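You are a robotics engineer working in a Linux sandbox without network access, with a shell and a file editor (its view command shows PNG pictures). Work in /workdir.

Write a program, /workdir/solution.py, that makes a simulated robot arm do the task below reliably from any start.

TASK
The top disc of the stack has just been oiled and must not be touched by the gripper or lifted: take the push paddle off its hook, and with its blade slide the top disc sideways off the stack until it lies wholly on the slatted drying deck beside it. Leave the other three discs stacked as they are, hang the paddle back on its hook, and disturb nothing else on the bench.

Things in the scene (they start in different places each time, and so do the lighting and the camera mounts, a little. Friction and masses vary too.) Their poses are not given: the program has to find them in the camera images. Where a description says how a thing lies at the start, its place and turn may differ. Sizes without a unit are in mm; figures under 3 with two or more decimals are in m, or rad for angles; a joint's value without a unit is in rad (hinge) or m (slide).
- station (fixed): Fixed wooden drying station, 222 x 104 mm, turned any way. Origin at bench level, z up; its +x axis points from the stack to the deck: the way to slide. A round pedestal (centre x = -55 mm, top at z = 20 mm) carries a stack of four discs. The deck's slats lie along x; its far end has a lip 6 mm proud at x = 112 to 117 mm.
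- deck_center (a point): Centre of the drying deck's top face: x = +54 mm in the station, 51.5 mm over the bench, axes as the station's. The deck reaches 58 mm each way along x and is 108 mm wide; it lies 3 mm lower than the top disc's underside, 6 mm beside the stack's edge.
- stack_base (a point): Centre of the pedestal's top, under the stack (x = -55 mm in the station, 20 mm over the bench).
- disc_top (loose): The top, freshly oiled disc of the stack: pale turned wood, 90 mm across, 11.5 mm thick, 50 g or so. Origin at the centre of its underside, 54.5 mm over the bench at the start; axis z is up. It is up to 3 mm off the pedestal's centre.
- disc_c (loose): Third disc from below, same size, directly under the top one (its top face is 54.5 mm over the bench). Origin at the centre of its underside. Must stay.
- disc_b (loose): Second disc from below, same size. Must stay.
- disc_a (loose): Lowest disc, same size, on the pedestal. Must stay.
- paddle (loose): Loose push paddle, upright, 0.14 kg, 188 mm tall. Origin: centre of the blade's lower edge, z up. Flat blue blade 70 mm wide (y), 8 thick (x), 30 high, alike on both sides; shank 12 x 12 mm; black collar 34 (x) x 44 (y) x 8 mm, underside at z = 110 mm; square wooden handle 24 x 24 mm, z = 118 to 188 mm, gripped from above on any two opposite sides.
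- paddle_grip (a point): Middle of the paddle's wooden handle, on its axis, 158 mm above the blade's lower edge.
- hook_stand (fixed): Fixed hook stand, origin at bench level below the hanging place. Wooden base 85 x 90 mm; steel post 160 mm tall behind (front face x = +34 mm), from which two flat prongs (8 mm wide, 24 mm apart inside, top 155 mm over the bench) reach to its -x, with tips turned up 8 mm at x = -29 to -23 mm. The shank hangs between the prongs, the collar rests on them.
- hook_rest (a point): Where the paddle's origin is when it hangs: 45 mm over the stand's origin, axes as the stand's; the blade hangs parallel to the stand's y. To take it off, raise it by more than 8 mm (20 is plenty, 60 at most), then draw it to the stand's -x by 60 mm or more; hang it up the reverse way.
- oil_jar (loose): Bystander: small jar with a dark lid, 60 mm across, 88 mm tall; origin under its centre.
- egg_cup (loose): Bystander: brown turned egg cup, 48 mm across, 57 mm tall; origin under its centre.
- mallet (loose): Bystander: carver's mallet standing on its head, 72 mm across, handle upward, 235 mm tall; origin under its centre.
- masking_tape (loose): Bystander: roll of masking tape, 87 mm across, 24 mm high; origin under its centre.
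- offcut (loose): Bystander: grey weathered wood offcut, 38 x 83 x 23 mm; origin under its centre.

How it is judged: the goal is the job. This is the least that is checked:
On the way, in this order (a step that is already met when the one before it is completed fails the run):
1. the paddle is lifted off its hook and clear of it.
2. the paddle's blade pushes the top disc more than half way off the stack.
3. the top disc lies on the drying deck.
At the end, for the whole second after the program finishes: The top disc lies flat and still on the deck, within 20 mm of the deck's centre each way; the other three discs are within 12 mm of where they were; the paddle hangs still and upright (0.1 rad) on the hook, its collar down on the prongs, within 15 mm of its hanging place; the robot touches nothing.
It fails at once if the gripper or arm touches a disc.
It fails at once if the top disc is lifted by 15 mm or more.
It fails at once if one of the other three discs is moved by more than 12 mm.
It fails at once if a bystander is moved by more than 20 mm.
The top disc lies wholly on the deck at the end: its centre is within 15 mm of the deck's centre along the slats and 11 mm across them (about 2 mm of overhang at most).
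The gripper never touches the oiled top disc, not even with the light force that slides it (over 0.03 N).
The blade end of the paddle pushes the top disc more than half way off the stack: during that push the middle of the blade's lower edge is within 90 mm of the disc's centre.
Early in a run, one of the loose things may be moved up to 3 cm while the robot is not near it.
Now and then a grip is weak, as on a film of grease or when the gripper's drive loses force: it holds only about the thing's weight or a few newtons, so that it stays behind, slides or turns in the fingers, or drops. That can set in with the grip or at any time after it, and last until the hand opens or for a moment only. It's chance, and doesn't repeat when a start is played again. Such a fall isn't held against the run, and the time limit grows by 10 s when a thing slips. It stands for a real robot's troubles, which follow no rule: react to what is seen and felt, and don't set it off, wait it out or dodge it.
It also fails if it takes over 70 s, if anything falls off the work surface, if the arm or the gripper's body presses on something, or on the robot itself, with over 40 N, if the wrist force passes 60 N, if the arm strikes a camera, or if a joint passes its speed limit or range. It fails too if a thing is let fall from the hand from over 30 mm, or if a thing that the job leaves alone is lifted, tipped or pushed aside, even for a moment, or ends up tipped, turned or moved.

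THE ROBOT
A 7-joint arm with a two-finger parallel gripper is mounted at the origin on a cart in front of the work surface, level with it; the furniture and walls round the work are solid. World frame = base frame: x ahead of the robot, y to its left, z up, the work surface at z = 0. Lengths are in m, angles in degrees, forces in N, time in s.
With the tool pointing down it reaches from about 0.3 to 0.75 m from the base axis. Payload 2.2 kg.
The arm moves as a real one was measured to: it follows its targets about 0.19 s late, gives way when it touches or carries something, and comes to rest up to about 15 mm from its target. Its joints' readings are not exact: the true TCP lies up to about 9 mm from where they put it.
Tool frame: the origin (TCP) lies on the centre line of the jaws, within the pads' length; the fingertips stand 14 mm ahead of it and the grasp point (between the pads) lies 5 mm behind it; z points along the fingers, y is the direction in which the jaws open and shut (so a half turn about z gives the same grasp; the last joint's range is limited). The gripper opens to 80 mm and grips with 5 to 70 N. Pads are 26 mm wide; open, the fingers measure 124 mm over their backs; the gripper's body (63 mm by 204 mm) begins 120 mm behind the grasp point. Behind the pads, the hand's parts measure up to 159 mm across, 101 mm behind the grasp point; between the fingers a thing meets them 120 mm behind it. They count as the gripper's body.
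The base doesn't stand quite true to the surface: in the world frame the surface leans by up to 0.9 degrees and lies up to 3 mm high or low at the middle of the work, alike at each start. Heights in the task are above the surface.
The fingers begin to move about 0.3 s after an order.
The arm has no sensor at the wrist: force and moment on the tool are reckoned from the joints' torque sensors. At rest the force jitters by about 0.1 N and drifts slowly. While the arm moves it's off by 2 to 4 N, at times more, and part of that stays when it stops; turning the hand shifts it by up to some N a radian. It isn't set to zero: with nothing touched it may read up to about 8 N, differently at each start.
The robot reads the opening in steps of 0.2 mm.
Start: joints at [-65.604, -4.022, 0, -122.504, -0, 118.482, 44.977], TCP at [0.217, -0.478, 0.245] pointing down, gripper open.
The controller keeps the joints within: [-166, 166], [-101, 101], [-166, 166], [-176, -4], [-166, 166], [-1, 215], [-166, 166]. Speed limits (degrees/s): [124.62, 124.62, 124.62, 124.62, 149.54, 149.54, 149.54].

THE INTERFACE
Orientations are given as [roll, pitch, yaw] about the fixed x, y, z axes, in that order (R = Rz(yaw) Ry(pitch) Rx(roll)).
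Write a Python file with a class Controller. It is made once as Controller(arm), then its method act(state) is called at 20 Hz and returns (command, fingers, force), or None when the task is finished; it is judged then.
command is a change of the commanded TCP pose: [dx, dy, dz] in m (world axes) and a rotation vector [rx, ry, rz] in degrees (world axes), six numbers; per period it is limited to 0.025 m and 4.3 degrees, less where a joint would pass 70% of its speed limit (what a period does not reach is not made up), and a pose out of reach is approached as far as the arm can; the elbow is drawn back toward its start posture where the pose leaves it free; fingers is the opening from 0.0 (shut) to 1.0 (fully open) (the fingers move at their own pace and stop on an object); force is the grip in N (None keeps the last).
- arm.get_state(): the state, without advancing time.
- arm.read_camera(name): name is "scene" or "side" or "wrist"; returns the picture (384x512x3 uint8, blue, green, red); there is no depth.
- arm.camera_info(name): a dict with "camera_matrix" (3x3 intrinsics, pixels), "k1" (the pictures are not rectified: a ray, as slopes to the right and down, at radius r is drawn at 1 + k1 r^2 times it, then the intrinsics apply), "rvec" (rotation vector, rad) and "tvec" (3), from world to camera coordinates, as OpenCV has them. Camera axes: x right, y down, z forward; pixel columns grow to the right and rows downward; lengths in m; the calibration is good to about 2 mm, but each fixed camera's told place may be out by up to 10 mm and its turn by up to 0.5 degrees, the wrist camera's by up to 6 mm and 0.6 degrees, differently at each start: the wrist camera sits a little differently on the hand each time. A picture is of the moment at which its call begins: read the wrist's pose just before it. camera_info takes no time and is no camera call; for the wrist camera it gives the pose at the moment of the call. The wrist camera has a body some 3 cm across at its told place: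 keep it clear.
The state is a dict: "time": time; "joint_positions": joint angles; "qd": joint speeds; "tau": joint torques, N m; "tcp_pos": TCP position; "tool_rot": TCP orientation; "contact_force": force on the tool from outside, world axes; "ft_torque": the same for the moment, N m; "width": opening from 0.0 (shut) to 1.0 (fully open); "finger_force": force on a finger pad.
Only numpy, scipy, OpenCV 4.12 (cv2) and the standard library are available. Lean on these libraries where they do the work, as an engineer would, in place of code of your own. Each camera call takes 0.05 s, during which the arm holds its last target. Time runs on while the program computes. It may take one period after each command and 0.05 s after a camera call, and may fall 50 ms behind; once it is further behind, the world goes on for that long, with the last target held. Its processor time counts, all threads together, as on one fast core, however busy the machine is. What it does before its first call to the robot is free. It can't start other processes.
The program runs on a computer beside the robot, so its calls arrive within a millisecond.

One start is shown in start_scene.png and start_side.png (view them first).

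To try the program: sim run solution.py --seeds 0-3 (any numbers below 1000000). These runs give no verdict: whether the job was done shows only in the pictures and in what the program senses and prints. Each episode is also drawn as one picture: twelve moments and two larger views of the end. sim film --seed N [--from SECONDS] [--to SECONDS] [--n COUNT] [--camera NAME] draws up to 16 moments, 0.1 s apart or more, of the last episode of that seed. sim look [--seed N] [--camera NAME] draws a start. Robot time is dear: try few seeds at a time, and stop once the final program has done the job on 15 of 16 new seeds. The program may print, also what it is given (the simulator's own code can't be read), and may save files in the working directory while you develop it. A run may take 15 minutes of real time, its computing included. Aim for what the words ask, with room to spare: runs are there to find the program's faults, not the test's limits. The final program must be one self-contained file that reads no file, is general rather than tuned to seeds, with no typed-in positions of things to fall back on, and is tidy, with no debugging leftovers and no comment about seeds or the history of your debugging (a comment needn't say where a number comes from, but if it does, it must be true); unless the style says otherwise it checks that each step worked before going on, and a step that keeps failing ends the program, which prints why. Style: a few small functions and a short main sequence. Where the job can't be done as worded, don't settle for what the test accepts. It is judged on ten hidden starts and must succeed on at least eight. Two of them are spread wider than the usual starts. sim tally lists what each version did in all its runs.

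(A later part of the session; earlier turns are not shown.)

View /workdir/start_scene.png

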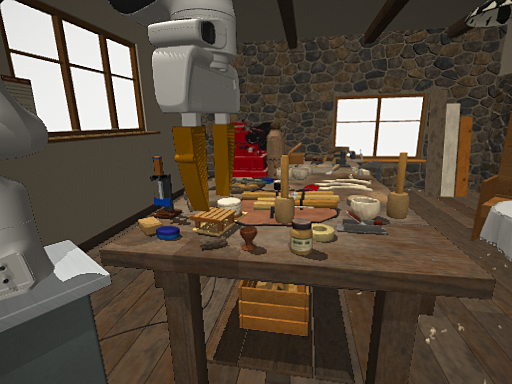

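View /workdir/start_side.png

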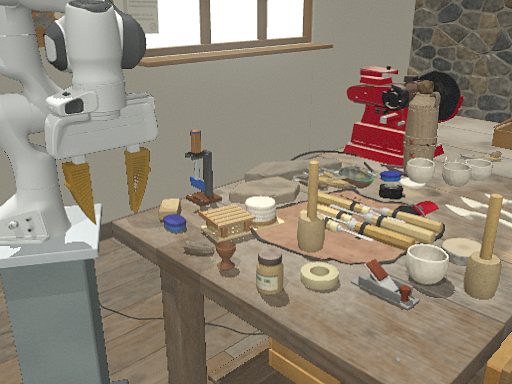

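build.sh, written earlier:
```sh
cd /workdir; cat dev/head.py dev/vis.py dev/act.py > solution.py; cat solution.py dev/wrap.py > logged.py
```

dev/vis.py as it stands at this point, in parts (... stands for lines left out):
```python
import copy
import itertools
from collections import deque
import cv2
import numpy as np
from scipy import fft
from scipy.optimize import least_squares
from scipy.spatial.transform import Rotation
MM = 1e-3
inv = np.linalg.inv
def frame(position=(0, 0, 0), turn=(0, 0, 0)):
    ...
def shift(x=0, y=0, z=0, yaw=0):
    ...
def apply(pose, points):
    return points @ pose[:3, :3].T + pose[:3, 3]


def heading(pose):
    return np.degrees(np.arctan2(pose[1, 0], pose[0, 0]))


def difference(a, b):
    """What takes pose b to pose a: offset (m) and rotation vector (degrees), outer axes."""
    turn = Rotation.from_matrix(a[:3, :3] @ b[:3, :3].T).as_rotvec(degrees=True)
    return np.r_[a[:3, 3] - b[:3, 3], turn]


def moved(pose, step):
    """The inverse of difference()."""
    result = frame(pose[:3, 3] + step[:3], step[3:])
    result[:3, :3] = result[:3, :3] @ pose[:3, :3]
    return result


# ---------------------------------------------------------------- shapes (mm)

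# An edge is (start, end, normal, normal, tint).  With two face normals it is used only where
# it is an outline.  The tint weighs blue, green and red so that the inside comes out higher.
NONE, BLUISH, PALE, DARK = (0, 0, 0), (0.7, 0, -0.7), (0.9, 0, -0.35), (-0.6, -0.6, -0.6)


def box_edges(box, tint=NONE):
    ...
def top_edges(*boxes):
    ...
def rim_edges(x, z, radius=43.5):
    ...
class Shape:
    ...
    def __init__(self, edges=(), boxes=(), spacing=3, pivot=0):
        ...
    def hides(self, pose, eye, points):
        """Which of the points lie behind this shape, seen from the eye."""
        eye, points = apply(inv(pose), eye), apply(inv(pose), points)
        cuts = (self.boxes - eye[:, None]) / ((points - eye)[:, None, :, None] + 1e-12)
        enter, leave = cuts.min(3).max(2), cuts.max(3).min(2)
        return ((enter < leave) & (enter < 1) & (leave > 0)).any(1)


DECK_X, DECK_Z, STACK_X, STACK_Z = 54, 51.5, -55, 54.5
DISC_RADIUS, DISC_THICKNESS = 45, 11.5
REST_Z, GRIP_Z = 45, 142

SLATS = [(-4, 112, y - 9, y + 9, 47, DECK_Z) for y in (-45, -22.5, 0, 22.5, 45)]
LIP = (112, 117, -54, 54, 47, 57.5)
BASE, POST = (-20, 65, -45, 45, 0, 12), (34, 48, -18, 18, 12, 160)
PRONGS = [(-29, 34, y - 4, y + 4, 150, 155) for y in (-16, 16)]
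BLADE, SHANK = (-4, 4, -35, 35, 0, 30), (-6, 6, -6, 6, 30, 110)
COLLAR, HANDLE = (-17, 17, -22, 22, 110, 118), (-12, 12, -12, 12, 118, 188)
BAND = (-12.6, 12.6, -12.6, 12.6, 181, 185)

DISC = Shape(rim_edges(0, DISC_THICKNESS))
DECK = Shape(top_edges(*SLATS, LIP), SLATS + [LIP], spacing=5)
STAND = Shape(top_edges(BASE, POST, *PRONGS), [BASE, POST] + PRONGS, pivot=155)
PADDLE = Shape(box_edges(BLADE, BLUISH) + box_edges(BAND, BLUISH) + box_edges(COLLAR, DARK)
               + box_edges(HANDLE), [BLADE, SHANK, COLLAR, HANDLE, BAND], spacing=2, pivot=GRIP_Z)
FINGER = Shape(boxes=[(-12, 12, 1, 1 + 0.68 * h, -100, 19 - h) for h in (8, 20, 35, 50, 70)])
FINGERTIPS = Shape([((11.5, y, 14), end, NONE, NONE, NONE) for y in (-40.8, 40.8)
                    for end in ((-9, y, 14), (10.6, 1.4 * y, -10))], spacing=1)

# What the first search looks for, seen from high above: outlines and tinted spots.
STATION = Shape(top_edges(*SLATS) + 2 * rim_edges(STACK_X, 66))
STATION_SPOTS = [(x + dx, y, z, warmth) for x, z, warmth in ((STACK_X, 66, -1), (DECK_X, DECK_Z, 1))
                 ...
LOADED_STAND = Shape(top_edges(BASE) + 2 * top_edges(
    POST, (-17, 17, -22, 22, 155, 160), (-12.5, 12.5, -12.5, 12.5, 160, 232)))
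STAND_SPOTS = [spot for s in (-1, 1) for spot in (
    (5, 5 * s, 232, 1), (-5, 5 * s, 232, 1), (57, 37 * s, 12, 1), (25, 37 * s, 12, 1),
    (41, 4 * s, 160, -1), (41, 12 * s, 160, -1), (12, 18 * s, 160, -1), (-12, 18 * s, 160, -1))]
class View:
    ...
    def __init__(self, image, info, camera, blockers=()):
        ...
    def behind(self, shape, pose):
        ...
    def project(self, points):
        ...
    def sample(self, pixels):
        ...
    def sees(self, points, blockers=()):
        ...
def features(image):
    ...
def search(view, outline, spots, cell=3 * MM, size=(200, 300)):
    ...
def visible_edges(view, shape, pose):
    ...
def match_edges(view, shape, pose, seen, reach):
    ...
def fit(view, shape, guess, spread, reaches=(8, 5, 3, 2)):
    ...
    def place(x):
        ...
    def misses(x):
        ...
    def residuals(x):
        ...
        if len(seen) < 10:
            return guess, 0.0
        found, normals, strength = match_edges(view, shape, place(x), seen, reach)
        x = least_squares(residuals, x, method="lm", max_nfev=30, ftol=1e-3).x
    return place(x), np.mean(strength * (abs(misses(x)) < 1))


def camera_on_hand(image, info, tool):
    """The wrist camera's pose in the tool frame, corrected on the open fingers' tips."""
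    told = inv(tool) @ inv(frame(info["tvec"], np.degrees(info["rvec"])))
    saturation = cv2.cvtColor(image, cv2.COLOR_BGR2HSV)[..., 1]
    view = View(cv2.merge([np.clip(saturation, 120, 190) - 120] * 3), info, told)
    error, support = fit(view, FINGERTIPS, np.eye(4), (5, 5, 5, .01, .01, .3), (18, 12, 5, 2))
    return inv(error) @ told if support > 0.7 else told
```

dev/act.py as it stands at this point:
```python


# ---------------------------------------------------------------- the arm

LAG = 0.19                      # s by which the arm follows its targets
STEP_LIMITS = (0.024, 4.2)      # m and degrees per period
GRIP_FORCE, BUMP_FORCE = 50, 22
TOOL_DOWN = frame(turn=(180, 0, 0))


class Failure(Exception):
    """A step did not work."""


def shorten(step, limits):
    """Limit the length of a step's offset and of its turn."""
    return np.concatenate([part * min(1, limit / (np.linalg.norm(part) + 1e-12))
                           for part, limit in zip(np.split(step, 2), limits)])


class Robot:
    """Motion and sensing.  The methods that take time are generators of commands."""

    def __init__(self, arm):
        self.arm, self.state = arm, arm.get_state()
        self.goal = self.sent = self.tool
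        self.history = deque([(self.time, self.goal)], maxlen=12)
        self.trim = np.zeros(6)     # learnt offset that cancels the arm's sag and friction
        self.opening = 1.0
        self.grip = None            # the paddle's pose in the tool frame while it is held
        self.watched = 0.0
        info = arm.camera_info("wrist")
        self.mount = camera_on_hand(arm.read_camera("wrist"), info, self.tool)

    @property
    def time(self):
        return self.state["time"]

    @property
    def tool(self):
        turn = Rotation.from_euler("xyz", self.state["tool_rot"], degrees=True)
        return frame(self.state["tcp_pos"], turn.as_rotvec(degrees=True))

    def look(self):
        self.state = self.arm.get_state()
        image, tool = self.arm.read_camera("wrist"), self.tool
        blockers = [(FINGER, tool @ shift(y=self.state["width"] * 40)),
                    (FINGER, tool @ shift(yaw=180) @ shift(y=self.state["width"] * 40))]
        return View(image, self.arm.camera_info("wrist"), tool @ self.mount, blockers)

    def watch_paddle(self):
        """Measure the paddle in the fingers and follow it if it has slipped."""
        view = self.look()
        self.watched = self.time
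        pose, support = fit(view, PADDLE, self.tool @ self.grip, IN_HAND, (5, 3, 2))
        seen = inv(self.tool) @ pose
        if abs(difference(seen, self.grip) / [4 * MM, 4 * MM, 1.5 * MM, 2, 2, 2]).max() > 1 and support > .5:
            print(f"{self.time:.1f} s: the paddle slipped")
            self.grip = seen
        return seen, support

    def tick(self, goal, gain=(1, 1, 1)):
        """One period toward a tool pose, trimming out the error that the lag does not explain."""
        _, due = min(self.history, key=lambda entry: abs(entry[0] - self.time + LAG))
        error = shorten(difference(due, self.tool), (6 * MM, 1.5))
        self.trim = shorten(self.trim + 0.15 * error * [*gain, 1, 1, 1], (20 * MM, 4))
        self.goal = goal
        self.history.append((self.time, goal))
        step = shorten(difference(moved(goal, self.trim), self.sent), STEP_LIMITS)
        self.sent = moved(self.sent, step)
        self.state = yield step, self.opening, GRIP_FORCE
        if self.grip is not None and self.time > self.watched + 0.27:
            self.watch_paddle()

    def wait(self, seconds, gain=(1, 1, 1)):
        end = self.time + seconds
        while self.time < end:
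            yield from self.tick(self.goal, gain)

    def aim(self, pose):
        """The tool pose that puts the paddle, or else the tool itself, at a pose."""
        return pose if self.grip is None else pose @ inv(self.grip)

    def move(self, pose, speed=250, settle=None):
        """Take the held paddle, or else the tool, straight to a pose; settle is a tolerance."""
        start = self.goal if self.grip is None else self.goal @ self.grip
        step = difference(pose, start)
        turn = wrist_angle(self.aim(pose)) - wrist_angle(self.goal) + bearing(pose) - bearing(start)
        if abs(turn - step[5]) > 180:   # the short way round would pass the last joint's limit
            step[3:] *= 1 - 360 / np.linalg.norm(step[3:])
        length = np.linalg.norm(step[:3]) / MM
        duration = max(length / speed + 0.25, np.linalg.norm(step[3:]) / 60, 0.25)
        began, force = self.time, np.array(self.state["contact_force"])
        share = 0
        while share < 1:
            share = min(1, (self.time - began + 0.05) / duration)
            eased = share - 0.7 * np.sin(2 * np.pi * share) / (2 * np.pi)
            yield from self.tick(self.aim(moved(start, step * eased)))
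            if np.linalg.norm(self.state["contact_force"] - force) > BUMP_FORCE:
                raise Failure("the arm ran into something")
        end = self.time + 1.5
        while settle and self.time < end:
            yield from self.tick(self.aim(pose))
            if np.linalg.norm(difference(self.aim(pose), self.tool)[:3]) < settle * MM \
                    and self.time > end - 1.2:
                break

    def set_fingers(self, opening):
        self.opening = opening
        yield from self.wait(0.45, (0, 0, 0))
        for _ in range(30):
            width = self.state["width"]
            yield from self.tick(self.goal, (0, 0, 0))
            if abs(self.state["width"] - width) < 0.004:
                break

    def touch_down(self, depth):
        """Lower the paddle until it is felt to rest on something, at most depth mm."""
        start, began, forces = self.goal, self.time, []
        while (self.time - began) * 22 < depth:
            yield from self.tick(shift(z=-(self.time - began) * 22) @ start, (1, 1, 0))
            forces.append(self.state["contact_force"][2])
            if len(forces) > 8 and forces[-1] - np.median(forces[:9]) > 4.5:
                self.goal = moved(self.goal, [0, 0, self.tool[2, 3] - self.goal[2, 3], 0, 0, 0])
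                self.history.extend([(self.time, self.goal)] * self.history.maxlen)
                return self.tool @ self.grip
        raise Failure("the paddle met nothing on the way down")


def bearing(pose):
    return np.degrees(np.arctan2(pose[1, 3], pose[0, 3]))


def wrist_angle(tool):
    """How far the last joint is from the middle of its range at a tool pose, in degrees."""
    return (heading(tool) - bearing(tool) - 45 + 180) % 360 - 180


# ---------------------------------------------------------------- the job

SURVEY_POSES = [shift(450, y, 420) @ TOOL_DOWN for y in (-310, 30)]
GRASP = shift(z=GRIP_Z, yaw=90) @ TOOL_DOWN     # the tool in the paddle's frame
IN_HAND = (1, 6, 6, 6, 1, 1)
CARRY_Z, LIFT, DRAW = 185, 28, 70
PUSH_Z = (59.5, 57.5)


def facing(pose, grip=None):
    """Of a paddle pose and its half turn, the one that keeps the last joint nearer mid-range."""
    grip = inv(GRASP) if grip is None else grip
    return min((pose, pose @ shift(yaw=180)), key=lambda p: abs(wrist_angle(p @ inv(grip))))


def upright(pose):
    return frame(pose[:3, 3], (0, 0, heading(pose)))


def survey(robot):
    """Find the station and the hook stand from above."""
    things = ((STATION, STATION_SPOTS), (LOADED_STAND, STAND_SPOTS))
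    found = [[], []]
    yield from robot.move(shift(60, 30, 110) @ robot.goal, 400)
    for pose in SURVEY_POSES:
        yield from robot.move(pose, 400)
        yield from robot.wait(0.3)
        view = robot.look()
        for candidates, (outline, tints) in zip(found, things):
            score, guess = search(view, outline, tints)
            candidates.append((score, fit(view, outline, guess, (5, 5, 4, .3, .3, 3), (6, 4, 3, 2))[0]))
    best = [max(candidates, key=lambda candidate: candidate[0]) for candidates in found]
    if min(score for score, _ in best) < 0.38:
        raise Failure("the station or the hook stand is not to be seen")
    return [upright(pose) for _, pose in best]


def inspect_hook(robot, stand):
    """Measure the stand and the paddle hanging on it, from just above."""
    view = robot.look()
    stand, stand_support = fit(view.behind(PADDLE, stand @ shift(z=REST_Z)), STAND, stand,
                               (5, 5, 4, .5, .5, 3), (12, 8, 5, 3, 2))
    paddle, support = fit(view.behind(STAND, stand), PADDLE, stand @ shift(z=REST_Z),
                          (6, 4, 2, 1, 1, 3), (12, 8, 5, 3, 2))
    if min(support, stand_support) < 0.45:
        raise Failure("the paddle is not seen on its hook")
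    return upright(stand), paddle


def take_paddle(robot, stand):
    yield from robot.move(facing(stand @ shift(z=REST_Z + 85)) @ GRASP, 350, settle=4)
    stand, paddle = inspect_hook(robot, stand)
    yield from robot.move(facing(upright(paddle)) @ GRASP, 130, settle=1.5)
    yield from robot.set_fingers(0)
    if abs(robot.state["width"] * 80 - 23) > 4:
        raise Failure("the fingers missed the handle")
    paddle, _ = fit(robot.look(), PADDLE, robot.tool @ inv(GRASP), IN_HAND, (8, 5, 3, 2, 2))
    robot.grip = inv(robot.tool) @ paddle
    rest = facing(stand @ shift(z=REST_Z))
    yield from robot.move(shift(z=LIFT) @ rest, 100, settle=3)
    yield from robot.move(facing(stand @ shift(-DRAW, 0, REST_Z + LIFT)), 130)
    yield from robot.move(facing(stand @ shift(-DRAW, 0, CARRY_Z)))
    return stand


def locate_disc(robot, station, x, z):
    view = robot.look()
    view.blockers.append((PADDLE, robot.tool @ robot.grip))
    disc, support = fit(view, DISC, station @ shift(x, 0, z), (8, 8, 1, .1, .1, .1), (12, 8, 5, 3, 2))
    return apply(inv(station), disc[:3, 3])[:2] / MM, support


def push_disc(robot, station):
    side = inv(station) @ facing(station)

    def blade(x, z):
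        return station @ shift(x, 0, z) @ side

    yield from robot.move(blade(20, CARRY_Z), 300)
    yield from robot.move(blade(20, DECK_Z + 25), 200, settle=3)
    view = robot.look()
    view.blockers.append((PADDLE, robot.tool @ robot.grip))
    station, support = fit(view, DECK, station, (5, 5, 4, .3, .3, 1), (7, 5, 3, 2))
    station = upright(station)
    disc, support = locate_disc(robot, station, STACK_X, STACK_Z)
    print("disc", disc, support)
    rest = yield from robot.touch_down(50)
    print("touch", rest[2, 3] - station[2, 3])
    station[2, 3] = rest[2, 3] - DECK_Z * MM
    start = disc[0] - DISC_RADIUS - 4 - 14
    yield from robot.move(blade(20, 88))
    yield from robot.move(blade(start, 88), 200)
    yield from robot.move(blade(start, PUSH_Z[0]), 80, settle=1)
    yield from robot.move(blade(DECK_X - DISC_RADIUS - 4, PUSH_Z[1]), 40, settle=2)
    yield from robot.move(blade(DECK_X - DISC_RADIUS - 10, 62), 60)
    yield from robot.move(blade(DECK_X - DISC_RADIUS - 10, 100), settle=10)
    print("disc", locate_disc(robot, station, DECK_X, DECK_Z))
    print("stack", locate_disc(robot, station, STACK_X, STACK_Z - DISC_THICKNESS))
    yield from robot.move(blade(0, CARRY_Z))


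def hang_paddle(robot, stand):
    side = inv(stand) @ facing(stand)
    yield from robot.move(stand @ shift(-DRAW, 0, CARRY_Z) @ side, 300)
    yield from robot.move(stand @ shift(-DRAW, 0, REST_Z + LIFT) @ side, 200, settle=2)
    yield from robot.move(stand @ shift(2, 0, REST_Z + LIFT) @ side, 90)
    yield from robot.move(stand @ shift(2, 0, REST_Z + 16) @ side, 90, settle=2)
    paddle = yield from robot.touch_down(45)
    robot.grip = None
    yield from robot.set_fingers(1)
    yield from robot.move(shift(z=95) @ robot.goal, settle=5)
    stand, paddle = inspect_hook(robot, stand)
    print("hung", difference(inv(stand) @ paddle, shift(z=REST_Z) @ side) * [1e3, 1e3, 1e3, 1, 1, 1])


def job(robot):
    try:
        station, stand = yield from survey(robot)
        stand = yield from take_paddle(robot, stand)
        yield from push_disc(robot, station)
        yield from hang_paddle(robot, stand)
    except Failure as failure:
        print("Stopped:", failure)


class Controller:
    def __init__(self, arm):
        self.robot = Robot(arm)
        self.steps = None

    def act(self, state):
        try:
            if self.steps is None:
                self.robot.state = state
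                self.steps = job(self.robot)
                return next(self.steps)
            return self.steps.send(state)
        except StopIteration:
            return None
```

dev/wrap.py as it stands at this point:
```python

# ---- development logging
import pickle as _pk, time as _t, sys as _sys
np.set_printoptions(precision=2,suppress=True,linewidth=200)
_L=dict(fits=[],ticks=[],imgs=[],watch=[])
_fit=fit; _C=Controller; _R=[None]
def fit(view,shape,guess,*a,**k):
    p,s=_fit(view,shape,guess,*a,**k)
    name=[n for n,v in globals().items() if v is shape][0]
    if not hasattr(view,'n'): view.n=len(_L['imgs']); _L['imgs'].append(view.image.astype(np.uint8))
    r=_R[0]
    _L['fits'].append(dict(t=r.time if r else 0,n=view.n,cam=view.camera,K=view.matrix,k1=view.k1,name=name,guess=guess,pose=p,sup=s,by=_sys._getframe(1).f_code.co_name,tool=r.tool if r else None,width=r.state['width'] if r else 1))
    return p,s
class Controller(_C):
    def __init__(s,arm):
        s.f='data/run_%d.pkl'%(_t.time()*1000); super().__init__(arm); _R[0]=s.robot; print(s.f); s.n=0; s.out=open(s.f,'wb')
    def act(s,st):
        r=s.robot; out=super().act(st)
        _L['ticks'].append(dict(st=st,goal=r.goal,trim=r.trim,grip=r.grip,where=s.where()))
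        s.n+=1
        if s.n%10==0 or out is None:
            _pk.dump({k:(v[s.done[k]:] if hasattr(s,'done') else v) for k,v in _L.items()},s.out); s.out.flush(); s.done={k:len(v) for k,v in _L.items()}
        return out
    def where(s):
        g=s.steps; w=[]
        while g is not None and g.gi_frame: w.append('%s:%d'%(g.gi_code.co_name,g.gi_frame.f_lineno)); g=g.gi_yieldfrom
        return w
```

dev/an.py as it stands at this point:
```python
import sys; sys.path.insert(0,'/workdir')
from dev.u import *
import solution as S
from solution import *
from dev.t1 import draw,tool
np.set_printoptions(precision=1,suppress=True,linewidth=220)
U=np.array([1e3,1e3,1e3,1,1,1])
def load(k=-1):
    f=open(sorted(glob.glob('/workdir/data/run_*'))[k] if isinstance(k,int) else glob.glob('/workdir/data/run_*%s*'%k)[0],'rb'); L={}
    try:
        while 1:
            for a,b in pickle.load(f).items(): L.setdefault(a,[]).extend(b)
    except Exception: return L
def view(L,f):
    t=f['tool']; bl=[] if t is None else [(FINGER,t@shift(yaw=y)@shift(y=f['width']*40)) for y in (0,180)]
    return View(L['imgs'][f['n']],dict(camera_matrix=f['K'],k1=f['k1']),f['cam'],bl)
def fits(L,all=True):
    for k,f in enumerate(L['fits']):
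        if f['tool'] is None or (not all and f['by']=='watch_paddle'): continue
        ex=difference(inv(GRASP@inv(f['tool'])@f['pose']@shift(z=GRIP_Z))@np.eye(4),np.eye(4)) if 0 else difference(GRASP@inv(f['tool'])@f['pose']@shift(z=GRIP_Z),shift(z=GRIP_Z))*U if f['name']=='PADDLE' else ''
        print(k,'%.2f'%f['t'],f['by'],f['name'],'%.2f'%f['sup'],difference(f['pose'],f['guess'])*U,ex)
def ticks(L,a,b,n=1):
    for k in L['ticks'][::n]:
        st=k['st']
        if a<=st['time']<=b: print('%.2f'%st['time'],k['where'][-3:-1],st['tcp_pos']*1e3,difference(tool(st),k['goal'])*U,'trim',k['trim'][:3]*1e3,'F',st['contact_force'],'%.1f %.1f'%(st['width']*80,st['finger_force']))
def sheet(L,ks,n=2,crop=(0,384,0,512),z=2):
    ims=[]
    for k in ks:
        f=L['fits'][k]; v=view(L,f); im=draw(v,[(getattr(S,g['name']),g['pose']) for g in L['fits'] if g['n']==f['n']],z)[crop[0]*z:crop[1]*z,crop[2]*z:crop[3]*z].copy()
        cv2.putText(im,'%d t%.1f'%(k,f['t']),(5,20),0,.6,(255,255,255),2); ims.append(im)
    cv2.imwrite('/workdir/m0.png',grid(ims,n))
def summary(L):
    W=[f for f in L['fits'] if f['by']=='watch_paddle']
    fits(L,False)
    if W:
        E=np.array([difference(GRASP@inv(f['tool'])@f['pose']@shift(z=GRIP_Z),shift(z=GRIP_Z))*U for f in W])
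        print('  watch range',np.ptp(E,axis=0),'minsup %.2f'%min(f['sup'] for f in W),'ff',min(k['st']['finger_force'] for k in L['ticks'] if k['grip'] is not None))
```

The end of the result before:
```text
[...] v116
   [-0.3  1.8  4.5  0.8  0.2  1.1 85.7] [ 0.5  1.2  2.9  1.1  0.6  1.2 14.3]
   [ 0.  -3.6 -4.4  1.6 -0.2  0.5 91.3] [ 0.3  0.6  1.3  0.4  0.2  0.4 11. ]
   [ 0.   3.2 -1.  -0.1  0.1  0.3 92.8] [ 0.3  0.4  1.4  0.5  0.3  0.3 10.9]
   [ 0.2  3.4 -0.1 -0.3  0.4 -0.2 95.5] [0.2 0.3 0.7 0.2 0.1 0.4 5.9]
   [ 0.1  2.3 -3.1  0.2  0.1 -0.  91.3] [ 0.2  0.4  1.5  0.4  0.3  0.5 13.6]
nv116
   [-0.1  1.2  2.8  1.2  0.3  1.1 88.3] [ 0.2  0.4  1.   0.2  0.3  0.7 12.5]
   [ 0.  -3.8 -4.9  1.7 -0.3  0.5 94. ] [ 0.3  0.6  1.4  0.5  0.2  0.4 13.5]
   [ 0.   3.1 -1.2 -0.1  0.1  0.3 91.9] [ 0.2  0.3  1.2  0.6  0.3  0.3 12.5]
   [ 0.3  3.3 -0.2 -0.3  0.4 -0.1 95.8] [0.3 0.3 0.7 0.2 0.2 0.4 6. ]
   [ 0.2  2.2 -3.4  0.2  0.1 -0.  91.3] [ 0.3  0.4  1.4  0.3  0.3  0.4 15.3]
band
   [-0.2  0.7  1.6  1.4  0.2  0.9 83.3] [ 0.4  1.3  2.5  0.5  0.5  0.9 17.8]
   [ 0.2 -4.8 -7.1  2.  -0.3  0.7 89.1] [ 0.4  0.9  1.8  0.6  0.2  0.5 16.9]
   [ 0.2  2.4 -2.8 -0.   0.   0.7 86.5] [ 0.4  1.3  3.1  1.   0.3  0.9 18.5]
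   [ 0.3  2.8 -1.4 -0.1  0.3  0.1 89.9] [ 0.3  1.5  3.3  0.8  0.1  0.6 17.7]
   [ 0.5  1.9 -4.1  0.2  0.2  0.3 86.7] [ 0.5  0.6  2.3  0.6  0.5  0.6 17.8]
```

```bash
cd /workdir; python3 - <<'E'
s=open('dev/vis.py').read()
s=s.replace("(-12, 12, -12, 12, 118, 188)","(-11.7, 11.7, -11.7, 11.7, 118, 188)")
s=s.replace('''               + box_edges(HANDLE), [BLADE, SHANK, COLLAR, HANDLE, BAND], spacing=2, pivot=GRIP_Z)''','''               + [edge for edge in box_edges(HANDLE) if edge[0][2] == edge[1][2]],
               [BLADE, SHANK, COLLAR, HANDLE, BAND], spacing=2, pivot=GRIP_Z)''')
s=s.replace("45, 142","45, 140")
s=s.replace('''def camera_on_hand''','''def best_fit(view, shape, guesses, spread, reaches=(8, 5, 3, 2)):
    return max((fit(view, shape, guess, spread, reaches) for guess in guesses), key=lambda f: f[1])


def likeliest(view, shape, poses, count):
    """The few poses whose edges have the most to show for them in the picture."""
    def evidence(pose):
        seen = visible_edges(view, shape, pose)
        return match_edges(view, shape, pose, seen, 2)[2].mean() if len(seen) else 0

    return sorted(poses, key=evidence)[-count:]


def camera_on_hand''')
s=s.replace('''def difference(''','''def bearing(pose):
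    return np.degrees(np.arctan2(pose[1, 3], pose[0, 3]))


def upright(pose):
    return frame(pose[:3, 3], (0, 0, heading(pose)))


def place_in(parent, pose):
    """Where a pose's origin lies in a parent frame, in mm."""
    return apply(inv(parent), pose[:3, 3]) / MM


def difference(''')
s=s.replace('''# ---------------------------------------------------------------- shapes''','''def shorten(step, limits):
    """Limit the length of a step's offset and of its turn."""
    return np.concatenate([part * min(1, limit / (np.linalg.norm(part) + 1e-12))
                           for part, limit in zip(np.split(step, 2), limits)])


# ---------------------------------------------------------------- shapes''')
open('dev/vis.py','w').write(s)
E
cat > dev/act.py <<'E'


# ---------------------------------------------------------------- the arm

LAG = 0.19                          # s by which the arm follows its targets
STEP_LIMITS = (0.024, 4.2)          # m and degrees per period
GRIP_FORCE, TOUCH_FORCE, BUMP_FORCE = 50, 4.5, 22
TOUCH_SPEED = 22
TOOL_DOWN = frame(turn=(180, 0, 0))
# The tool in the paddle's frame: the jaws close along the push, so the pads bear its moment.
GRASP = shift(z=GRIP_Z, yaw=90) @ TOOL_DOWN
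IN_HAND = (2, 6, 6, 6, 2, 1.5)      # how the paddle can sit in the fingers, mm and degrees
SLIPS = [shift(z=z + GRIP_Z) @ frame(turn=(roll, 0, 0)) @ shift(z=-GRIP_Z)
         for z in range(-48, 13, 4) for roll in (-15, -9, -4, 0, 4, 9, 15)]


class Failure(Exception):
    """A step did not work."""


def wrist_angle(tool):
    """How far the last joint is from the middle of its range at a tool pose, in degrees."""
    return (heading(tool) - bearing(tool) - 45 + 180) % 360 - 180


class Robot:
    """Motion and sensing.  The methods that take time are generators of commands."""

    def __init__(self, arm):
        self.arm, self.state = arm, arm.get_state()
        self.goal = self.sent = self.tool
        self.history = deque([(self.time, self.goal)], maxlen=12)
        self.trim = np.zeros(6)     # learnt offset that cancels the arm's sag and friction
        self.opening = 1.0
        self.grip = None            # the paddle's pose in the tool frame while it is held
        self.slips = []             # mm slid at each slip since the fingers closed
        self.watched = 0.0
        image = arm.read_camera("wrist")
        self.mount = camera_on_hand(image, arm.camera_info("wrist"), self.tool)

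    @property
    def time(self):
        return self.state["time"]

    @property
    def tool(self):
        turn = Rotation.from_euler("xyz", self.state["tool_rot"], degrees=True)
        return frame(self.state["tcp_pos"], turn.as_rotvec(degrees=True))

    @property
    def gap(self):
        return self.state["width"] * 80

    def look(self):
        self.state = self.arm.get_state()
        image, tool = self.arm.read_camera("wrist"), self.tool
        fingers = [(FINGER, tool @ shift(yaw=yaw) @ shift(y=self.gap / 2)) for yaw in (0, 180)]
        return View(image, self.arm.camera_info("wrist"), tool @ self.mount, fingers)

    def find_grip(self, expected):
        """The paddle's pose between the fingers, in the tool frame."""
        view = self.look()
        pose, support = fit(view, PADDLE, self.tool @ expected, IN_HAND, (6, 3, 2))
        if support < 0.75:
            guesses = likeliest(view, PADDLE, [self.tool @ inv(GRASP) @ slip for slip in SLIPS], 3)
            pose, support = best_fit(view, PADDLE, guesses + [pose], IN_HAND, (6, 4, 3, 2))
        return inv(self.tool) @ pose if support > 0.5 else expected

    def watch_paddle(self):
        """Check that the paddle is still held, and take note if it has slipped."""
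        seen, self.watched = self.find_grip(self.grip), self.time
        if self.gap < 15:
            self.grip = None
            raise Failure("the paddle fell out of the fingers")
        offset = place_in(self.grip, seen)
        if abs(offset[2]) > 2 or np.hypot(*offset[:2]) > 4:
            print(f"{self.time:.1f} s: the paddle slipped by {np.round(offset)} mm")
            self.grip = seen
            self.slips.append(np.linalg.norm(offset))

    def tick(self, goal, gain=(1, 1, 1)):
        """One period toward a tool pose, trimming out the error that the lag does not explain."""
        _, due = min(self.history, key=lambda entry: abs(entry[0] - self.time + LAG))
        error = shorten(difference(due, self.tool), (6 * MM, 1.5))
        self.trim = shorten(self.trim + 0.15 * error * [*gain, 1, 1, 1], (20 * MM, 4))
        self.goal = goal
        self.history.append((self.time, goal))
        step = shorten(difference(moved(goal, self.trim), self.sent), STEP_LIMITS)
        self.sent = moved(self.sent, step)
        self.state = yield step, self.opening, GRIP_FORCE
        slack = self.state["finger_force"] < 0.8 * GRIP_FORCE
        if self.grip is not None and self.time > self.watched + (0.12 if slack else 0.22):
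            self.watch_paddle()

    def wait(self, seconds, gain=(1, 1, 1)):
        end = self.time + seconds
        while self.time < end:
            yield from self.tick(self.goal, gain)

    def aim(self, pose):
        """The tool pose that puts the held paddle, or else the tool itself, at a pose."""
        return pose if self.grip is None else pose @ inv(self.grip)

    def glide(self, pose, speed, settle):
        """Go straight to a pose.  Returns None, or the pose reached when the paddle slipped."""
        start = self.goal if self.grip is None else self.goal @ self.grip
        step = difference(pose, start)
        turn = wrist_angle(self.aim(pose)) - wrist_angle(self.goal) + bearing(pose) - bearing(start)
        if abs(turn - step[5]) > 180:   # the short way round would pass the last joint's limit
            step[3:] *= 1 - 360 / np.linalg.norm(step[3:])
        duration = max(np.linalg.norm(step[:3]) / MM / speed + 0.25, np.linalg.norm(step[3:]) / 55)
        began, force, slips = self.time, np.array(self.state["contact_force"]), len(self.slips)
        while self.time < began + duration + (1.5 if settle else 0):
            share = min(1, (self.time - began + 0.05) / duration)
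            waypoint = moved(start, step * (share - 0.7 * np.sin(2 * np.pi * share) / (2 * np.pi)))
            yield from self.tick(self.aim(waypoint))
            if np.linalg.norm(self.state["contact_force"] - force) > BUMP_FORCE:
                raise Failure("the arm ran into something")
            if len(self.slips) > slips:
                return waypoint
            miss = np.linalg.norm(difference(self.goal, self.tool)[:3]) / MM
            if self.time > began + duration + 0.3 and miss < settle:
                break
        return None

    def move(self, pose, speed=250, settle=0):
        """Take the held paddle, or else the tool, to a pose, within settle mm if that is given.

        After a slip the paddle is put back on its path before the move goes on.  If it is low
        and keeps slipping it may be standing on something, where it can be gripped afresh."""
        target = pose
        while True:
            interrupted = yield from self.glide(target, speed, settle if target is pose else 4)
            if interrupted is None and target is pose:
                return
            if interrupted is None:
                target = pose
                continue
            if len(self.slips) > 12:
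                raise Failure("the paddle keeps slipping")
            if sum(self.slips) > 4 and (self.tool @ self.grip)[2, 3] < 80 * MM:
                yield from self.wait(LAG)
                yield from self.set_down(5)
            target = interrupted if target is pose else target

    def set_fingers(self, opening):
        self.opening = opening
        yield from self.wait(0.4, (0, 0, 0))
        for _ in range(30):
            gap = self.gap
            yield from self.tick(self.goal, (0, 0, 0))
            if abs(self.gap - gap) < 0.3:
                break

    def close_on(self, paddle):
        """Grip the paddle, which stands or hangs at a pose below or between the fingers."""
        yield from self.move(self.facing(upright(paddle)) @ GRASP, 130, settle=2)
        yield from self.set_fingers(0)
        if abs(self.gap - 23) > 4:
            raise Failure("the fingers missed the handle")
        self.grip, self.slips = self.find_grip(self.find_grip(inv(GRASP))), []

    def touch_down(self, depth):
        """Lower the paddle by up to depth mm; returns whether it came to rest on something."""
        start, began, forces = self.goal, self.time, []
        height, in_hand = self.tool[2, 3], self.grip[2, 3]
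        while height - self.tool[2, 3] < depth * MM:
            lowered = (self.time - began) * TOUCH_SPEED
            yield from self.tick(shift(z=-lowered) @ start, (1, 1, 0))
            forces.append(self.state["contact_force"][2])
            felt = len(forces) > 8 and forces[-1] - np.median(forces[:9]) > TOUCH_FORCE
            pushed_back = in_hand - self.grip[2, 3] > 2 * MM
            if felt or pushed_back or lowered > depth + 30:
                self.goal = shift(z=(self.tool[2, 3] - self.goal[2, 3]) / MM) @ self.goal
                self.history.extend([(self.time, self.goal)] * self.history.maxlen)
                self.watch_paddle()
                return True
        return False

    def set_down(self, depth):
        """Touch down and, if the grip has slipped, renew it while the fingers cage the handle."""
        rests = yield from self.touch_down(depth)
        if rests and self.slips:
            print(f"{self.time:.1f} s: gripping afresh")
            grip, self.grip = self.grip, None
            yield from self.set_fingers(0.5)
            grip = self.find_grip(grip)
            yield from self.close_on(self.tool @ grip)
        return rests

    def facing(self, pose):
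        """Of a paddle pose and its half turn, the nearer one that the last joint can reach."""
        def cost(option):
            angle = wrist_angle(option @ GRASP)
            return abs(angle) > 130, abs(angle - wrist_angle(self.goal))

        return min(pose, pose @ shift(yaw=180), key=cost)


# ---------------------------------------------------------------- the job

VIEWPOINTS = [shift(x, y, 420) @ TOOL_DOWN
              for x, y in ((450, -310), (450, 30), (540, 130), (560, -150), (500, -420))]
CARRY_Z, CLEAR_Z = 185, 88          # blade heights: over the hook's post, over the stack
LIFT, DRAW = 28, 70                 # the way off the hook
REACH = DISC_RADIUS + 4             # from the blade's middle to the centre of the disc it pushes


def survey(robot):
    """Find the station and the hook stand from above."""
    things = ((STATION, STATION_SPOTS), (LOADED_STAND, STAND_SPOTS))
    scores, poses = [0, 0], [None, None]
    yield from robot.move(shift(60, 30, 110) @ robot.goal, 400)
    for count, viewpoint in enumerate(VIEWPOINTS, 1):
        yield from robot.move(viewpoint, 400)
        yield from robot.wait(0.3)
        view = robot.look()
        for i, (outline, spots) in enumerate(things):
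            score, guess = search(view, outline, spots)
            if score > scores[i]:
                scores[i], poses[i] = score, fit(view, outline, guess, (5, 5, 4, .3, .3, 3), (5, 3, 2))[0]
        if count >= 2 and scores[0] > 0.6 and scores[1] > 0.5:
            break
    if min(scores) < 0.38:
        raise Failure("the station or the hook stand is not to be seen")
    return [upright(pose) for pose in poses]


def inspect_hook(robot, stand):
    """Open the hand, go above the hook, and measure the stand and the paddle hanging on it."""
    rest = stand @ shift(z=REST_Z)
    robot.grip = None
    if robot.opening < 1:
        yield from robot.set_fingers(1)
    yield from robot.move(robot.facing(shift(z=85) @ rest) @ GRASP, 300, settle=5)
    view = robot.look()
    stand, support = best_fit(view.behind(PADDLE, rest), STAND,
                              [stand @ shift(y=y) for y in (0, -7, 7)],
                              (5, 5, 4, .5, .5, 3), (12, 8, 5, 3, 2))
    if support < 0.5:
        raise Failure("the hook stand is not where it was seen")
    paddle, support = best_fit(view.behind(STAND, stand), PADDLE,
                               [stand @ shift(x, 0, REST_Z) for x in (0, 12)],
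                               (6, 4, 2, 1, 1, 3), (12, 8, 5, 3, 2))
    if support < 0.55:
        raise Failure("the paddle is not on its hook")
    return upright(stand), paddle


def take_paddle(robot, stand):
    """Lift the paddle off its hook.  Returns the stand and the paddle's hanging pose."""
    for attempts_left in (2, 1, 0):
        try:
            stand, paddle = yield from inspect_hook(robot, stand)
            yield from robot.close_on(paddle)
            rest = robot.facing(stand @ shift(z=REST_Z))
            yield from robot.move(shift(z=LIFT) @ rest, 80, settle=4)
            yield from robot.move(before_hook(stand, rest, REST_Z + LIFT), 130)
            yield from robot.move(before_hook(stand, rest, CARRY_Z))
            return stand, rest
        except Failure as failure:
            if not attempts_left:
                raise
            print(f"{robot.time:.1f} s: {failure}; trying again")


def before_hook(stand, rest, z):
    """The hanging pose drawn clear of the prongs, at a blade height."""
    return stand @ shift(-DRAW, 0, z - REST_Z) @ inv(stand) @ rest


def gauge_deck(robot, station):
    """Measure the station closely, and its height as the blade feels it on the deck."""
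    over_deck = robot.facing(station @ shift(20))
    yield from robot.move(shift(z=CARRY_Z) @ over_deck, 300)
    yield from robot.move(shift(z=DECK_Z + 25) @ over_deck, 200, settle=4)
    view = robot.look().behind(PADDLE, robot.tool @ robot.grip)
    station, support = best_fit(view, DECK, [station @ shift(y=y) for y in (0, -5, 5)],
                                (5, 5, 4, .3, .3, 1), (6, 4, 3, 2))
    if support < 0.4 or not (yield from robot.set_down(42)):
        raise Failure("the deck is not where it was seen")
    level = (robot.tool @ robot.grip)[2, 3] - DECK_Z * MM
    if abs(level - station[2, 3]) > 12 * MM:
        raise Failure("the blade did not touch the deck at its height")
    station = upright(station)
    felt = shift(z=(level - station[2, 3]) / MM) @ station
    return station, felt


def find_disc(robot, station, places, z):
    """The centre (mm in the station) of a disc with its underside at z, near one of some x."""
    view = robot.look().behind(PADDLE, robot.tool @ robot.grip)
    disc, support = best_fit(view, DISC, [station @ shift(x, 0, z) for x in places],
                             (8, 8, 1, .1, .1, .1), (12, 8, 5, 3, 2))
    return place_in(station, disc)[:2], support


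def stroke(robot, station, disc):
    """Push the disc straight from where it lies to the deck's centre."""
    way = [DECK_X, 0] - disc
    line = station @ shift(*disc, yaw=np.clip(np.degrees(np.arctan2(way[1], way[0])), -90, 90))
    side = inv(line) @ robot.facing(line)
    start, end = -REACH - 14, np.linalg.norm(way) - REACH

    def blade(along, z=None):
        # The edge must clear the third disc yet meet the top one, which drops onto the deck.
        if z is None:
            z = STACK_Z + np.interp(place_in(station, line @ shift(along))[0], (-100, 0), (5.5, 3.3))
        return line @ shift(along, 0, z) @ side

    yield from robot.move(blade(start, CLEAR_Z), 200)
    yield from robot.move(blade(start), 80, settle=1.2)
    yield from robot.move(blade(end), 45, settle=3)
    yield from robot.move(blade(end - 6, 64), 60)
    yield from robot.move(blade(end - 8, CLEAR_Z + 10), 150, settle=8)


def slide_disc(robot, station):
    station, felt = yield from gauge_deck(robot, station)
    on_stack, _ = find_disc(robot, station, [STACK_X], STACK_Z)
    disc = on_stack
    yield from robot.move(shift(z=CLEAR_Z - DECK_Z) @ upright(robot.tool @ robot.grip))
    for _ in range(3):
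        yield from stroke(robot, felt, disc)
        disc, support = find_disc(robot, station, range(DECK_X, STACK_X + 20, -15), DECK_Z)
        if support < 0.45:
            disc, _ = find_disc(robot, station, [on_stack[0], on_stack[0] + 15], STACK_Z)
        if disc[0] > DECK_X - 8 and abs(disc[1]) < 8:
            break
    else:
        raise Failure("the top disc does not go onto the deck")
    below, _ = find_disc(robot, station, [STACK_X], STACK_Z - DISC_THICKNESS)
    print(f"top disc {np.round(disc - [DECK_X, 0])} mm from the deck's centre, "
          f"third disc {np.round(below - [STACK_X, 0])} mm from the pedestal's")
    if np.linalg.norm(below - [STACK_X, 0]) > 12:
        raise Failure("the stack has moved")


def hang_paddle(robot, stand, rest):
    """Carry the paddle back, lower it onto the prongs, and see that it hangs in its place."""
    here = upright(robot.tool @ robot.grip)
    yield from robot.move(shift(z=CARRY_Z - place_in(stand, here)[2]) @ here)
    yield from robot.move(before_hook(stand, rest, CARRY_Z), 300)
    yield from robot.move(before_hook(stand, rest, REST_Z + LIFT), 200, settle=2)
    for attempts_left in (1, 0):
        yield from robot.move(shift(z=LIFT) @ rest, 90)
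        yield from robot.move(shift(z=16) @ rest, 90, settle=2.5)
        if not (yield from robot.touch_down(30)):
            raise Failure("the collar did not meet the prongs")
        stand, paddle = yield from inspect_hook(robot, stand)
        offset = place_in(stand @ shift(z=REST_Z), paddle)
        print(f"paddle {np.round(offset)} mm from its hanging place")
        if np.linalg.norm(offset) < 11 and paddle[2, 2] > np.cos(0.07):
            return
        if attempts_left:
            yield from robot.close_on(paddle)
    raise Failure("the paddle does not hang in its place")


def job(robot):
    station, stand = yield from survey(robot)
    stand, rest = yield from take_paddle(robot, stand)
    try:
        yield from slide_disc(robot, station)
    except Failure as failure:
        if robot.grip is None:
            raise
        print(f"Giving up on the disc: {failure}")
    yield from hang_paddle(robot, stand, rest)


class Controller:
    def __init__(self, arm):
        self.robot = Robot(arm)
        self.steps = None

    def act(self, state):
        try:
            if self.steps is None:
                self.robot.state, self.steps = state, job(self.robot)
                return next(self.steps)
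            return self.steps.send(state)
        except Failure as failure:
            print(f"Stopped: {failure}")
        except StopIteration:
            pass
        return None
E
python3 - <<'E'
s=open('dev/wrap.py').read()
s=s.replace("by=_sys._getframe(1).f_code.co_name","by=_by()").replace("def fit(","""def _by():
    f=_sys._getframe(2)
    while f.f_code.co_name in('<genexpr>','best_fit','find_grip'): f=f.f_back
    return f.f_code.co_name
def fit(""",1)
open('dev/wrap.py','w').write(s)
s=open('dev/an.py').read()
s=s.replace("        ex=difference(inv","        if not all and any(g['n']==f['n'] and g['name']==f['name'] and g['sup']>f['sup'] for g in L['fits'][max(0,k-9):k+9]): continue\n        ex=difference(inv")
open('dev/an.py','w').write(s)
E
sh dev/build.sh; time sim run logged.py --seeds 6-9; python3 -c "
from dev.an import *
for k in range(-4,0): summary(load(k))"
```

```text
seed 6: stopped at 35.16 s: the program stopped with an error, or used up its computing time (35.16 s, 1.01 s of it while the program computed)
  peaks (forces smoothed over 0.04 s; joint_speed as a share of its limit): {'wrist_N': 4.79, 'joint_speed': 0.49}
  printed:
    Traceback (most recent call last):
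      File "/workdir/logged.py", line 723, in act
        _pk.dump({k:(v[s.done[k]:] if hasattr(s,'done') else v) for k,v in _L.items()},s.out); s.out.flush(); s.done={k:len(v) for k,v in _L.items()}
        ~~~~~~~~^^^^^^^^^^^^^^^^^^^^^^^^^^^^^^^^^^^^^^^^^^^^^^^^^^^^^^^^^^^^^^^^^^^^^^^^^^^^^
    OSError: [Errno 27] File too large
    data/run_1799214608178.pkl
    top disc [-1.  5.] mm from the deck's centre, third disc [-0.  0.] mm from the pedestal's
seed 7: stopped at 31.84 s: the program stopped with an error, or used up its computing time (31.84 s, 1.19 s of it while the program computed)
  peaks (forces smoothed over 0.04 s; joint_speed as a share of its limit): {'wrist_N': 6.3, 'joint_speed': 0.65}
  printed:
    Traceback (most recent call last):
      File "/workdir/logged.py", line 723, in act
        _pk.dump({k:(v[s.done[k]:] if hasattr(s,'done') else v) for k,v in _L.items()},s.out); s.out.flush(); s.done={k:len(v) for k,v in _L.items()}
        ~~~~~~~~^^^^^^^^^^^^^^^^^^^^^^^^^^^^^^^^^^^^^^^^^^^^^^^^^^^^^^^^^^^^^^^^^^^^^^^^^^^^^
    OSError: [Errno 27] File too large
    data/run_1799214608282.pkl
    15.2 s: the paddle slipped by [-0. -1.  2.] mm
    15.3 s: gripping afresh
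    top disc [ 2. -0.] mm from the deck's centre, third disc [2. 1.] mm from the pedestal's
seed 8: ran (23.07 s, 1.12 s of it while the program computed)
  peaks (forces smoothed over 0.04 s; joint_speed as a share of its limit): {'wrist_N': 3.67, 'joint_speed': 0.46}
  printed:
    data/run_1799214607885.pkl
    17.9 s: the paddle slipped by [-0. -0.  2.] mm
    18.0 s: gripping afresh
    Stopped: the fingers missed the handle
seed 9: ran (22.9 s, 3.4 s of it while the program computed)
  peaks (forces smoothed over 0.04 s; joint_speed as a share of its limit): {'wrist_N': 3.67, 'joint_speed': 0.58}
  printed:
    data/run_1799214607890.pkl
    13.2 s: the paddle slipped by [-1.  3. -6.] mm
    15.3 s: gripping afresh
    18.8 s: the fingers missed the handle; trying again
    20.8 s: the paddle is not on its hook; trying again
    Stopped: the paddle is not on its hook
seed 6 drawn, picture: /workdir/pics/film_20_6.png
seed 7 drawn, picture: /workdir/pics/film_20_7.png
seed 8 drawn, picture: /workdir/pics/film_20_8.png
seed 9 drawn, picture: /workdir/pics/film_20_9.png
4 run
1 2.15 survey STATION 0.99 [ 0.1  2.2 -3.3 -0.1  0.1 -0.1] 
2 2.15 survey LOADED_STAND 0.79 [-1.5  1.   3.8 -0.2  0.  -0.6] 
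3 3.57 survey STATION 0.98 [-0.5 -0.3  3.7  0.   0.  -0.4] 
6 6.88 inspect_hook STAND 0.87 [ 0.6 -2.7  3.4 -1.   0.4  0.8] 
7 6.88 inspect_hook PADDLE 0.98 [ 0.4  1.5 -0.7  0.3 -0.4  0.7] [   2.2  -11.3  -82.5   -1.     1.4 -178.5]
9 9.51 close_on PADDLE 0.88 [-1.5 -1.2 -4.6 -1.2  0.9  0.3] [-0.1 -1.9 -4.7  1.4 -0.5  0.3]
10 9.56 close_on PADDLE 0.90 [-0.1  0.  -0.2 -0.   0.   0.2] [-0.  -2.  -4.9  1.5 -0.5  0.6]
41 16.76 gauge_deck DECK 0.91 [-0.3  1.   0.3  0.  -0.   0.1] 
51 18.74 set_down PADDLE 0.61 [-0.4 -1.7 -3.  -1.1 -1.3 -0.5] [ -2.7  -1.7 -35.1 -14.9  -1.6  -0.8]
  watch range [0.4 0.8 2.6 0.4 0.2 0.4] minsup 0.75 ff 49.998251387805794
1 2.15 survey STATION 0.94 [-0.3  1.2 -2.   0.   0.1  2. ] 
2 2.15 survey LOADED_STAND 0.39 [ 0.7 -1.6  1.4 -0.  -0.1 -0.3] 
3 3.57 survey LOADED_STAND 0.75 [ 1.8 -2.2  0.4 -0.3 -0.2  1.1] 
4 4.49 survey STATION 0.97 [ 1.3  3.   4.2 -0.1 -0.1  1. ] 
5 4.49 survey LOADED_STAND 0.76 [ 0.1 -2.5  0.6 -0.4 -0.3  1. ] 
6 6.96 inspect_hook STAND 0.79 [-0.3 -0.9  2.9 -0.9 -0.6  1.7] 
9 6.96 inspect_hook PADDLE 0.84 [-0.9  2.2 -0.   0.3  0.   0.2] [   3.6   -2.6  -86.4   -0.4    1.9 -179.5]
11 10.36 close_on PADDLE 0.78 [-3.5  2.7 -3.5 -0.2  0.9 -0. ] [-1.1 -3.3 -3.5 -0.4 -0.8 -0. ]
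12 10.41 close_on PADDLE 0.78 [ 0.  -0.  -0.1 -0.  -0.  -0.1] [-1.  -3.4 -3.6 -0.4 -0.8 -0.1]
52 16.07 set_down PADDLE 0.28 [-3.   2.6 -1.6  0.5  1.2  0. ] [-0.8 -1.2  6.6  2.9 -0.6  0. ]
57 20.82 inspect_hook STAND 0.84 [ 5.  -5.3  1.9 -1.1 -0.5 -0. ] 
58 20.82 inspect_hook PADDLE 0.31 [-2.5 -3.2 -0.1  0.3 -0.  -1.4] [ -1.1  -0.8 -83.8   0.8  -1.1 177.1]
60 21.38 inspect_hook STAND 0.79 [ 0.3  0.   0.9 -0.8 -0.6 -0. ] 
63 21.38 inspect_hook PADDLE 0.27 [-3.4 -3.4 -0.3  0.1  0.6  0.5] [  4.4  -3.  -85.8   0.1  -0.5 179. ]
  watch range [ 2.5  8.3 36.6 17.6  1.5  1. ] minsup 0.45 ff 49.998942265750784
1 2.15 survey STATION 0.88 [ 0.6 -1.  -0.6 -0.1 -0.   0.8] 
2 2.15 survey LOADED_STAND 0.76 [ 0.8  1.3  0.8 -0.4  0.1 -0.8] 
5 6.69 inspect_hook STAND 0.80 [ 5.8 -5.3  3.4 -0.9 -0.2  0.5] 
6 6.69 inspect_hook PADDLE 0.90 [ 0.3  1.7  0.  -0.  -0.3 -0.4] [ -1.1  -9.3 -82.2   0.7  -1.2 179.9]
8 9.33 close_on PADDLE 0.84 [ 0.1  5.5 -0.5  0.5  0.2 -0.3] [-0.4 -4.2 -0.5 -0.5 -0.2 -0.3]
9 9.38 close_on PADDLE 0.89 [ 0.1 -3.1 -2.2 -1.8 -0.2  0.5] [-0.  -5.6 -2.7  1.3  0.   0.2]
39 16.58 gauge_deck DECK 0.78 [ 2.9  0.4  0.6 -0.  -0.  -0.1] 
50 18.37 find_disc DISC 0.39 [ 5.5  4.9 -0.1 -0.   0.   0. ] 
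83 26.22 find_disc DISC 0.80 [ 13.8 -11.3   0.2  -0.   -0.   -0. ] 
114 32.58 find_disc DISC 0.93 [14.5  2.4  0.1 -0.   0.   0. ] 
119 32.76 find_disc DISC 0.00 [0. 0. 0. 0. 0. 0.] 
  watch range [0.3 0.6 1.7 0.4 0.4 0.6] minsup 0.76 ff 49.99809794713656
1 2.15 survey STATION 0.94 [-1.2  2.4 -5.  -0.1 -0.   1. ] 
2 2.15 survey LOADED_STAND 0.88 [ 0.7 -0.7  4.2 -0.5  0.1 -1.3] 
5 5.56 inspect_hook STAND 0.86 [-0.1 -4.9 -1.1 -0.7 -0.   0.4] 
6 5.56 inspect_hook PADDLE 0.97 [ 0.1 -0.8  1.1 -0.5 -0.2  0.5] [  0.9   0.6 -83.2  -0.8  -0.8  -0.3]
11 8.39 close_on PADDLE 0.90 [ 2.4  3.1 16.6 -0.3  0.2  0.2] [ 0.1  4.6 -3.4 -0.3 -0.   0.2]
13 8.78 close_on PADDLE 0.93 [-0.1 -0.1  0.9 -0.2  0.1 -0. ] [-0.   4.9 -2.6 -0.5 -0.1  0.2]
48 13.57 gauge_deck DECK 0.73 [-0.6  0.3  7.1 -0.1 -0.  -0.3] 
61 16.00 set_down PADDLE 0.89 [-1.8  1.5  2.2 -0.5 -0.   0.4] [-3.4  3.9  1.8 -0.9 -0.4  0.9]
62 17.40 close_on PADDLE 0.96 [-0.3 -0.7 -1.2 -0.1 -0.5  0.4] [-0.1 -1.6 -1.2  0.4 -0.3  0.4]
63 17.45 close_on PADDLE 0.95 [-0.1 -0.1  0.  -0.   0.   0.1] [-0.1 -1.6 -1.1  0.4 -0.3  0.5]
64 17.50 find_disc DISC 0.65 [ 1.6 -1.3 -0.1 -0.  -0.   0. ] 
98 25.50 find_disc DISC 0.88 [  6.6 -15.4   0.2  -0.    0.    0. ] 
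103 25.64 find_disc DISC 0.50 [ 1.8 -1.2  0.1  0.   0.  -0. ] 
  watch range [0.2 6.8 2.7 1.3 0.5 0.8] minsup 0.86 ff 31.921078122181825

real	1m52.370s
user	0m0.028s
sys	0m0.012s
```

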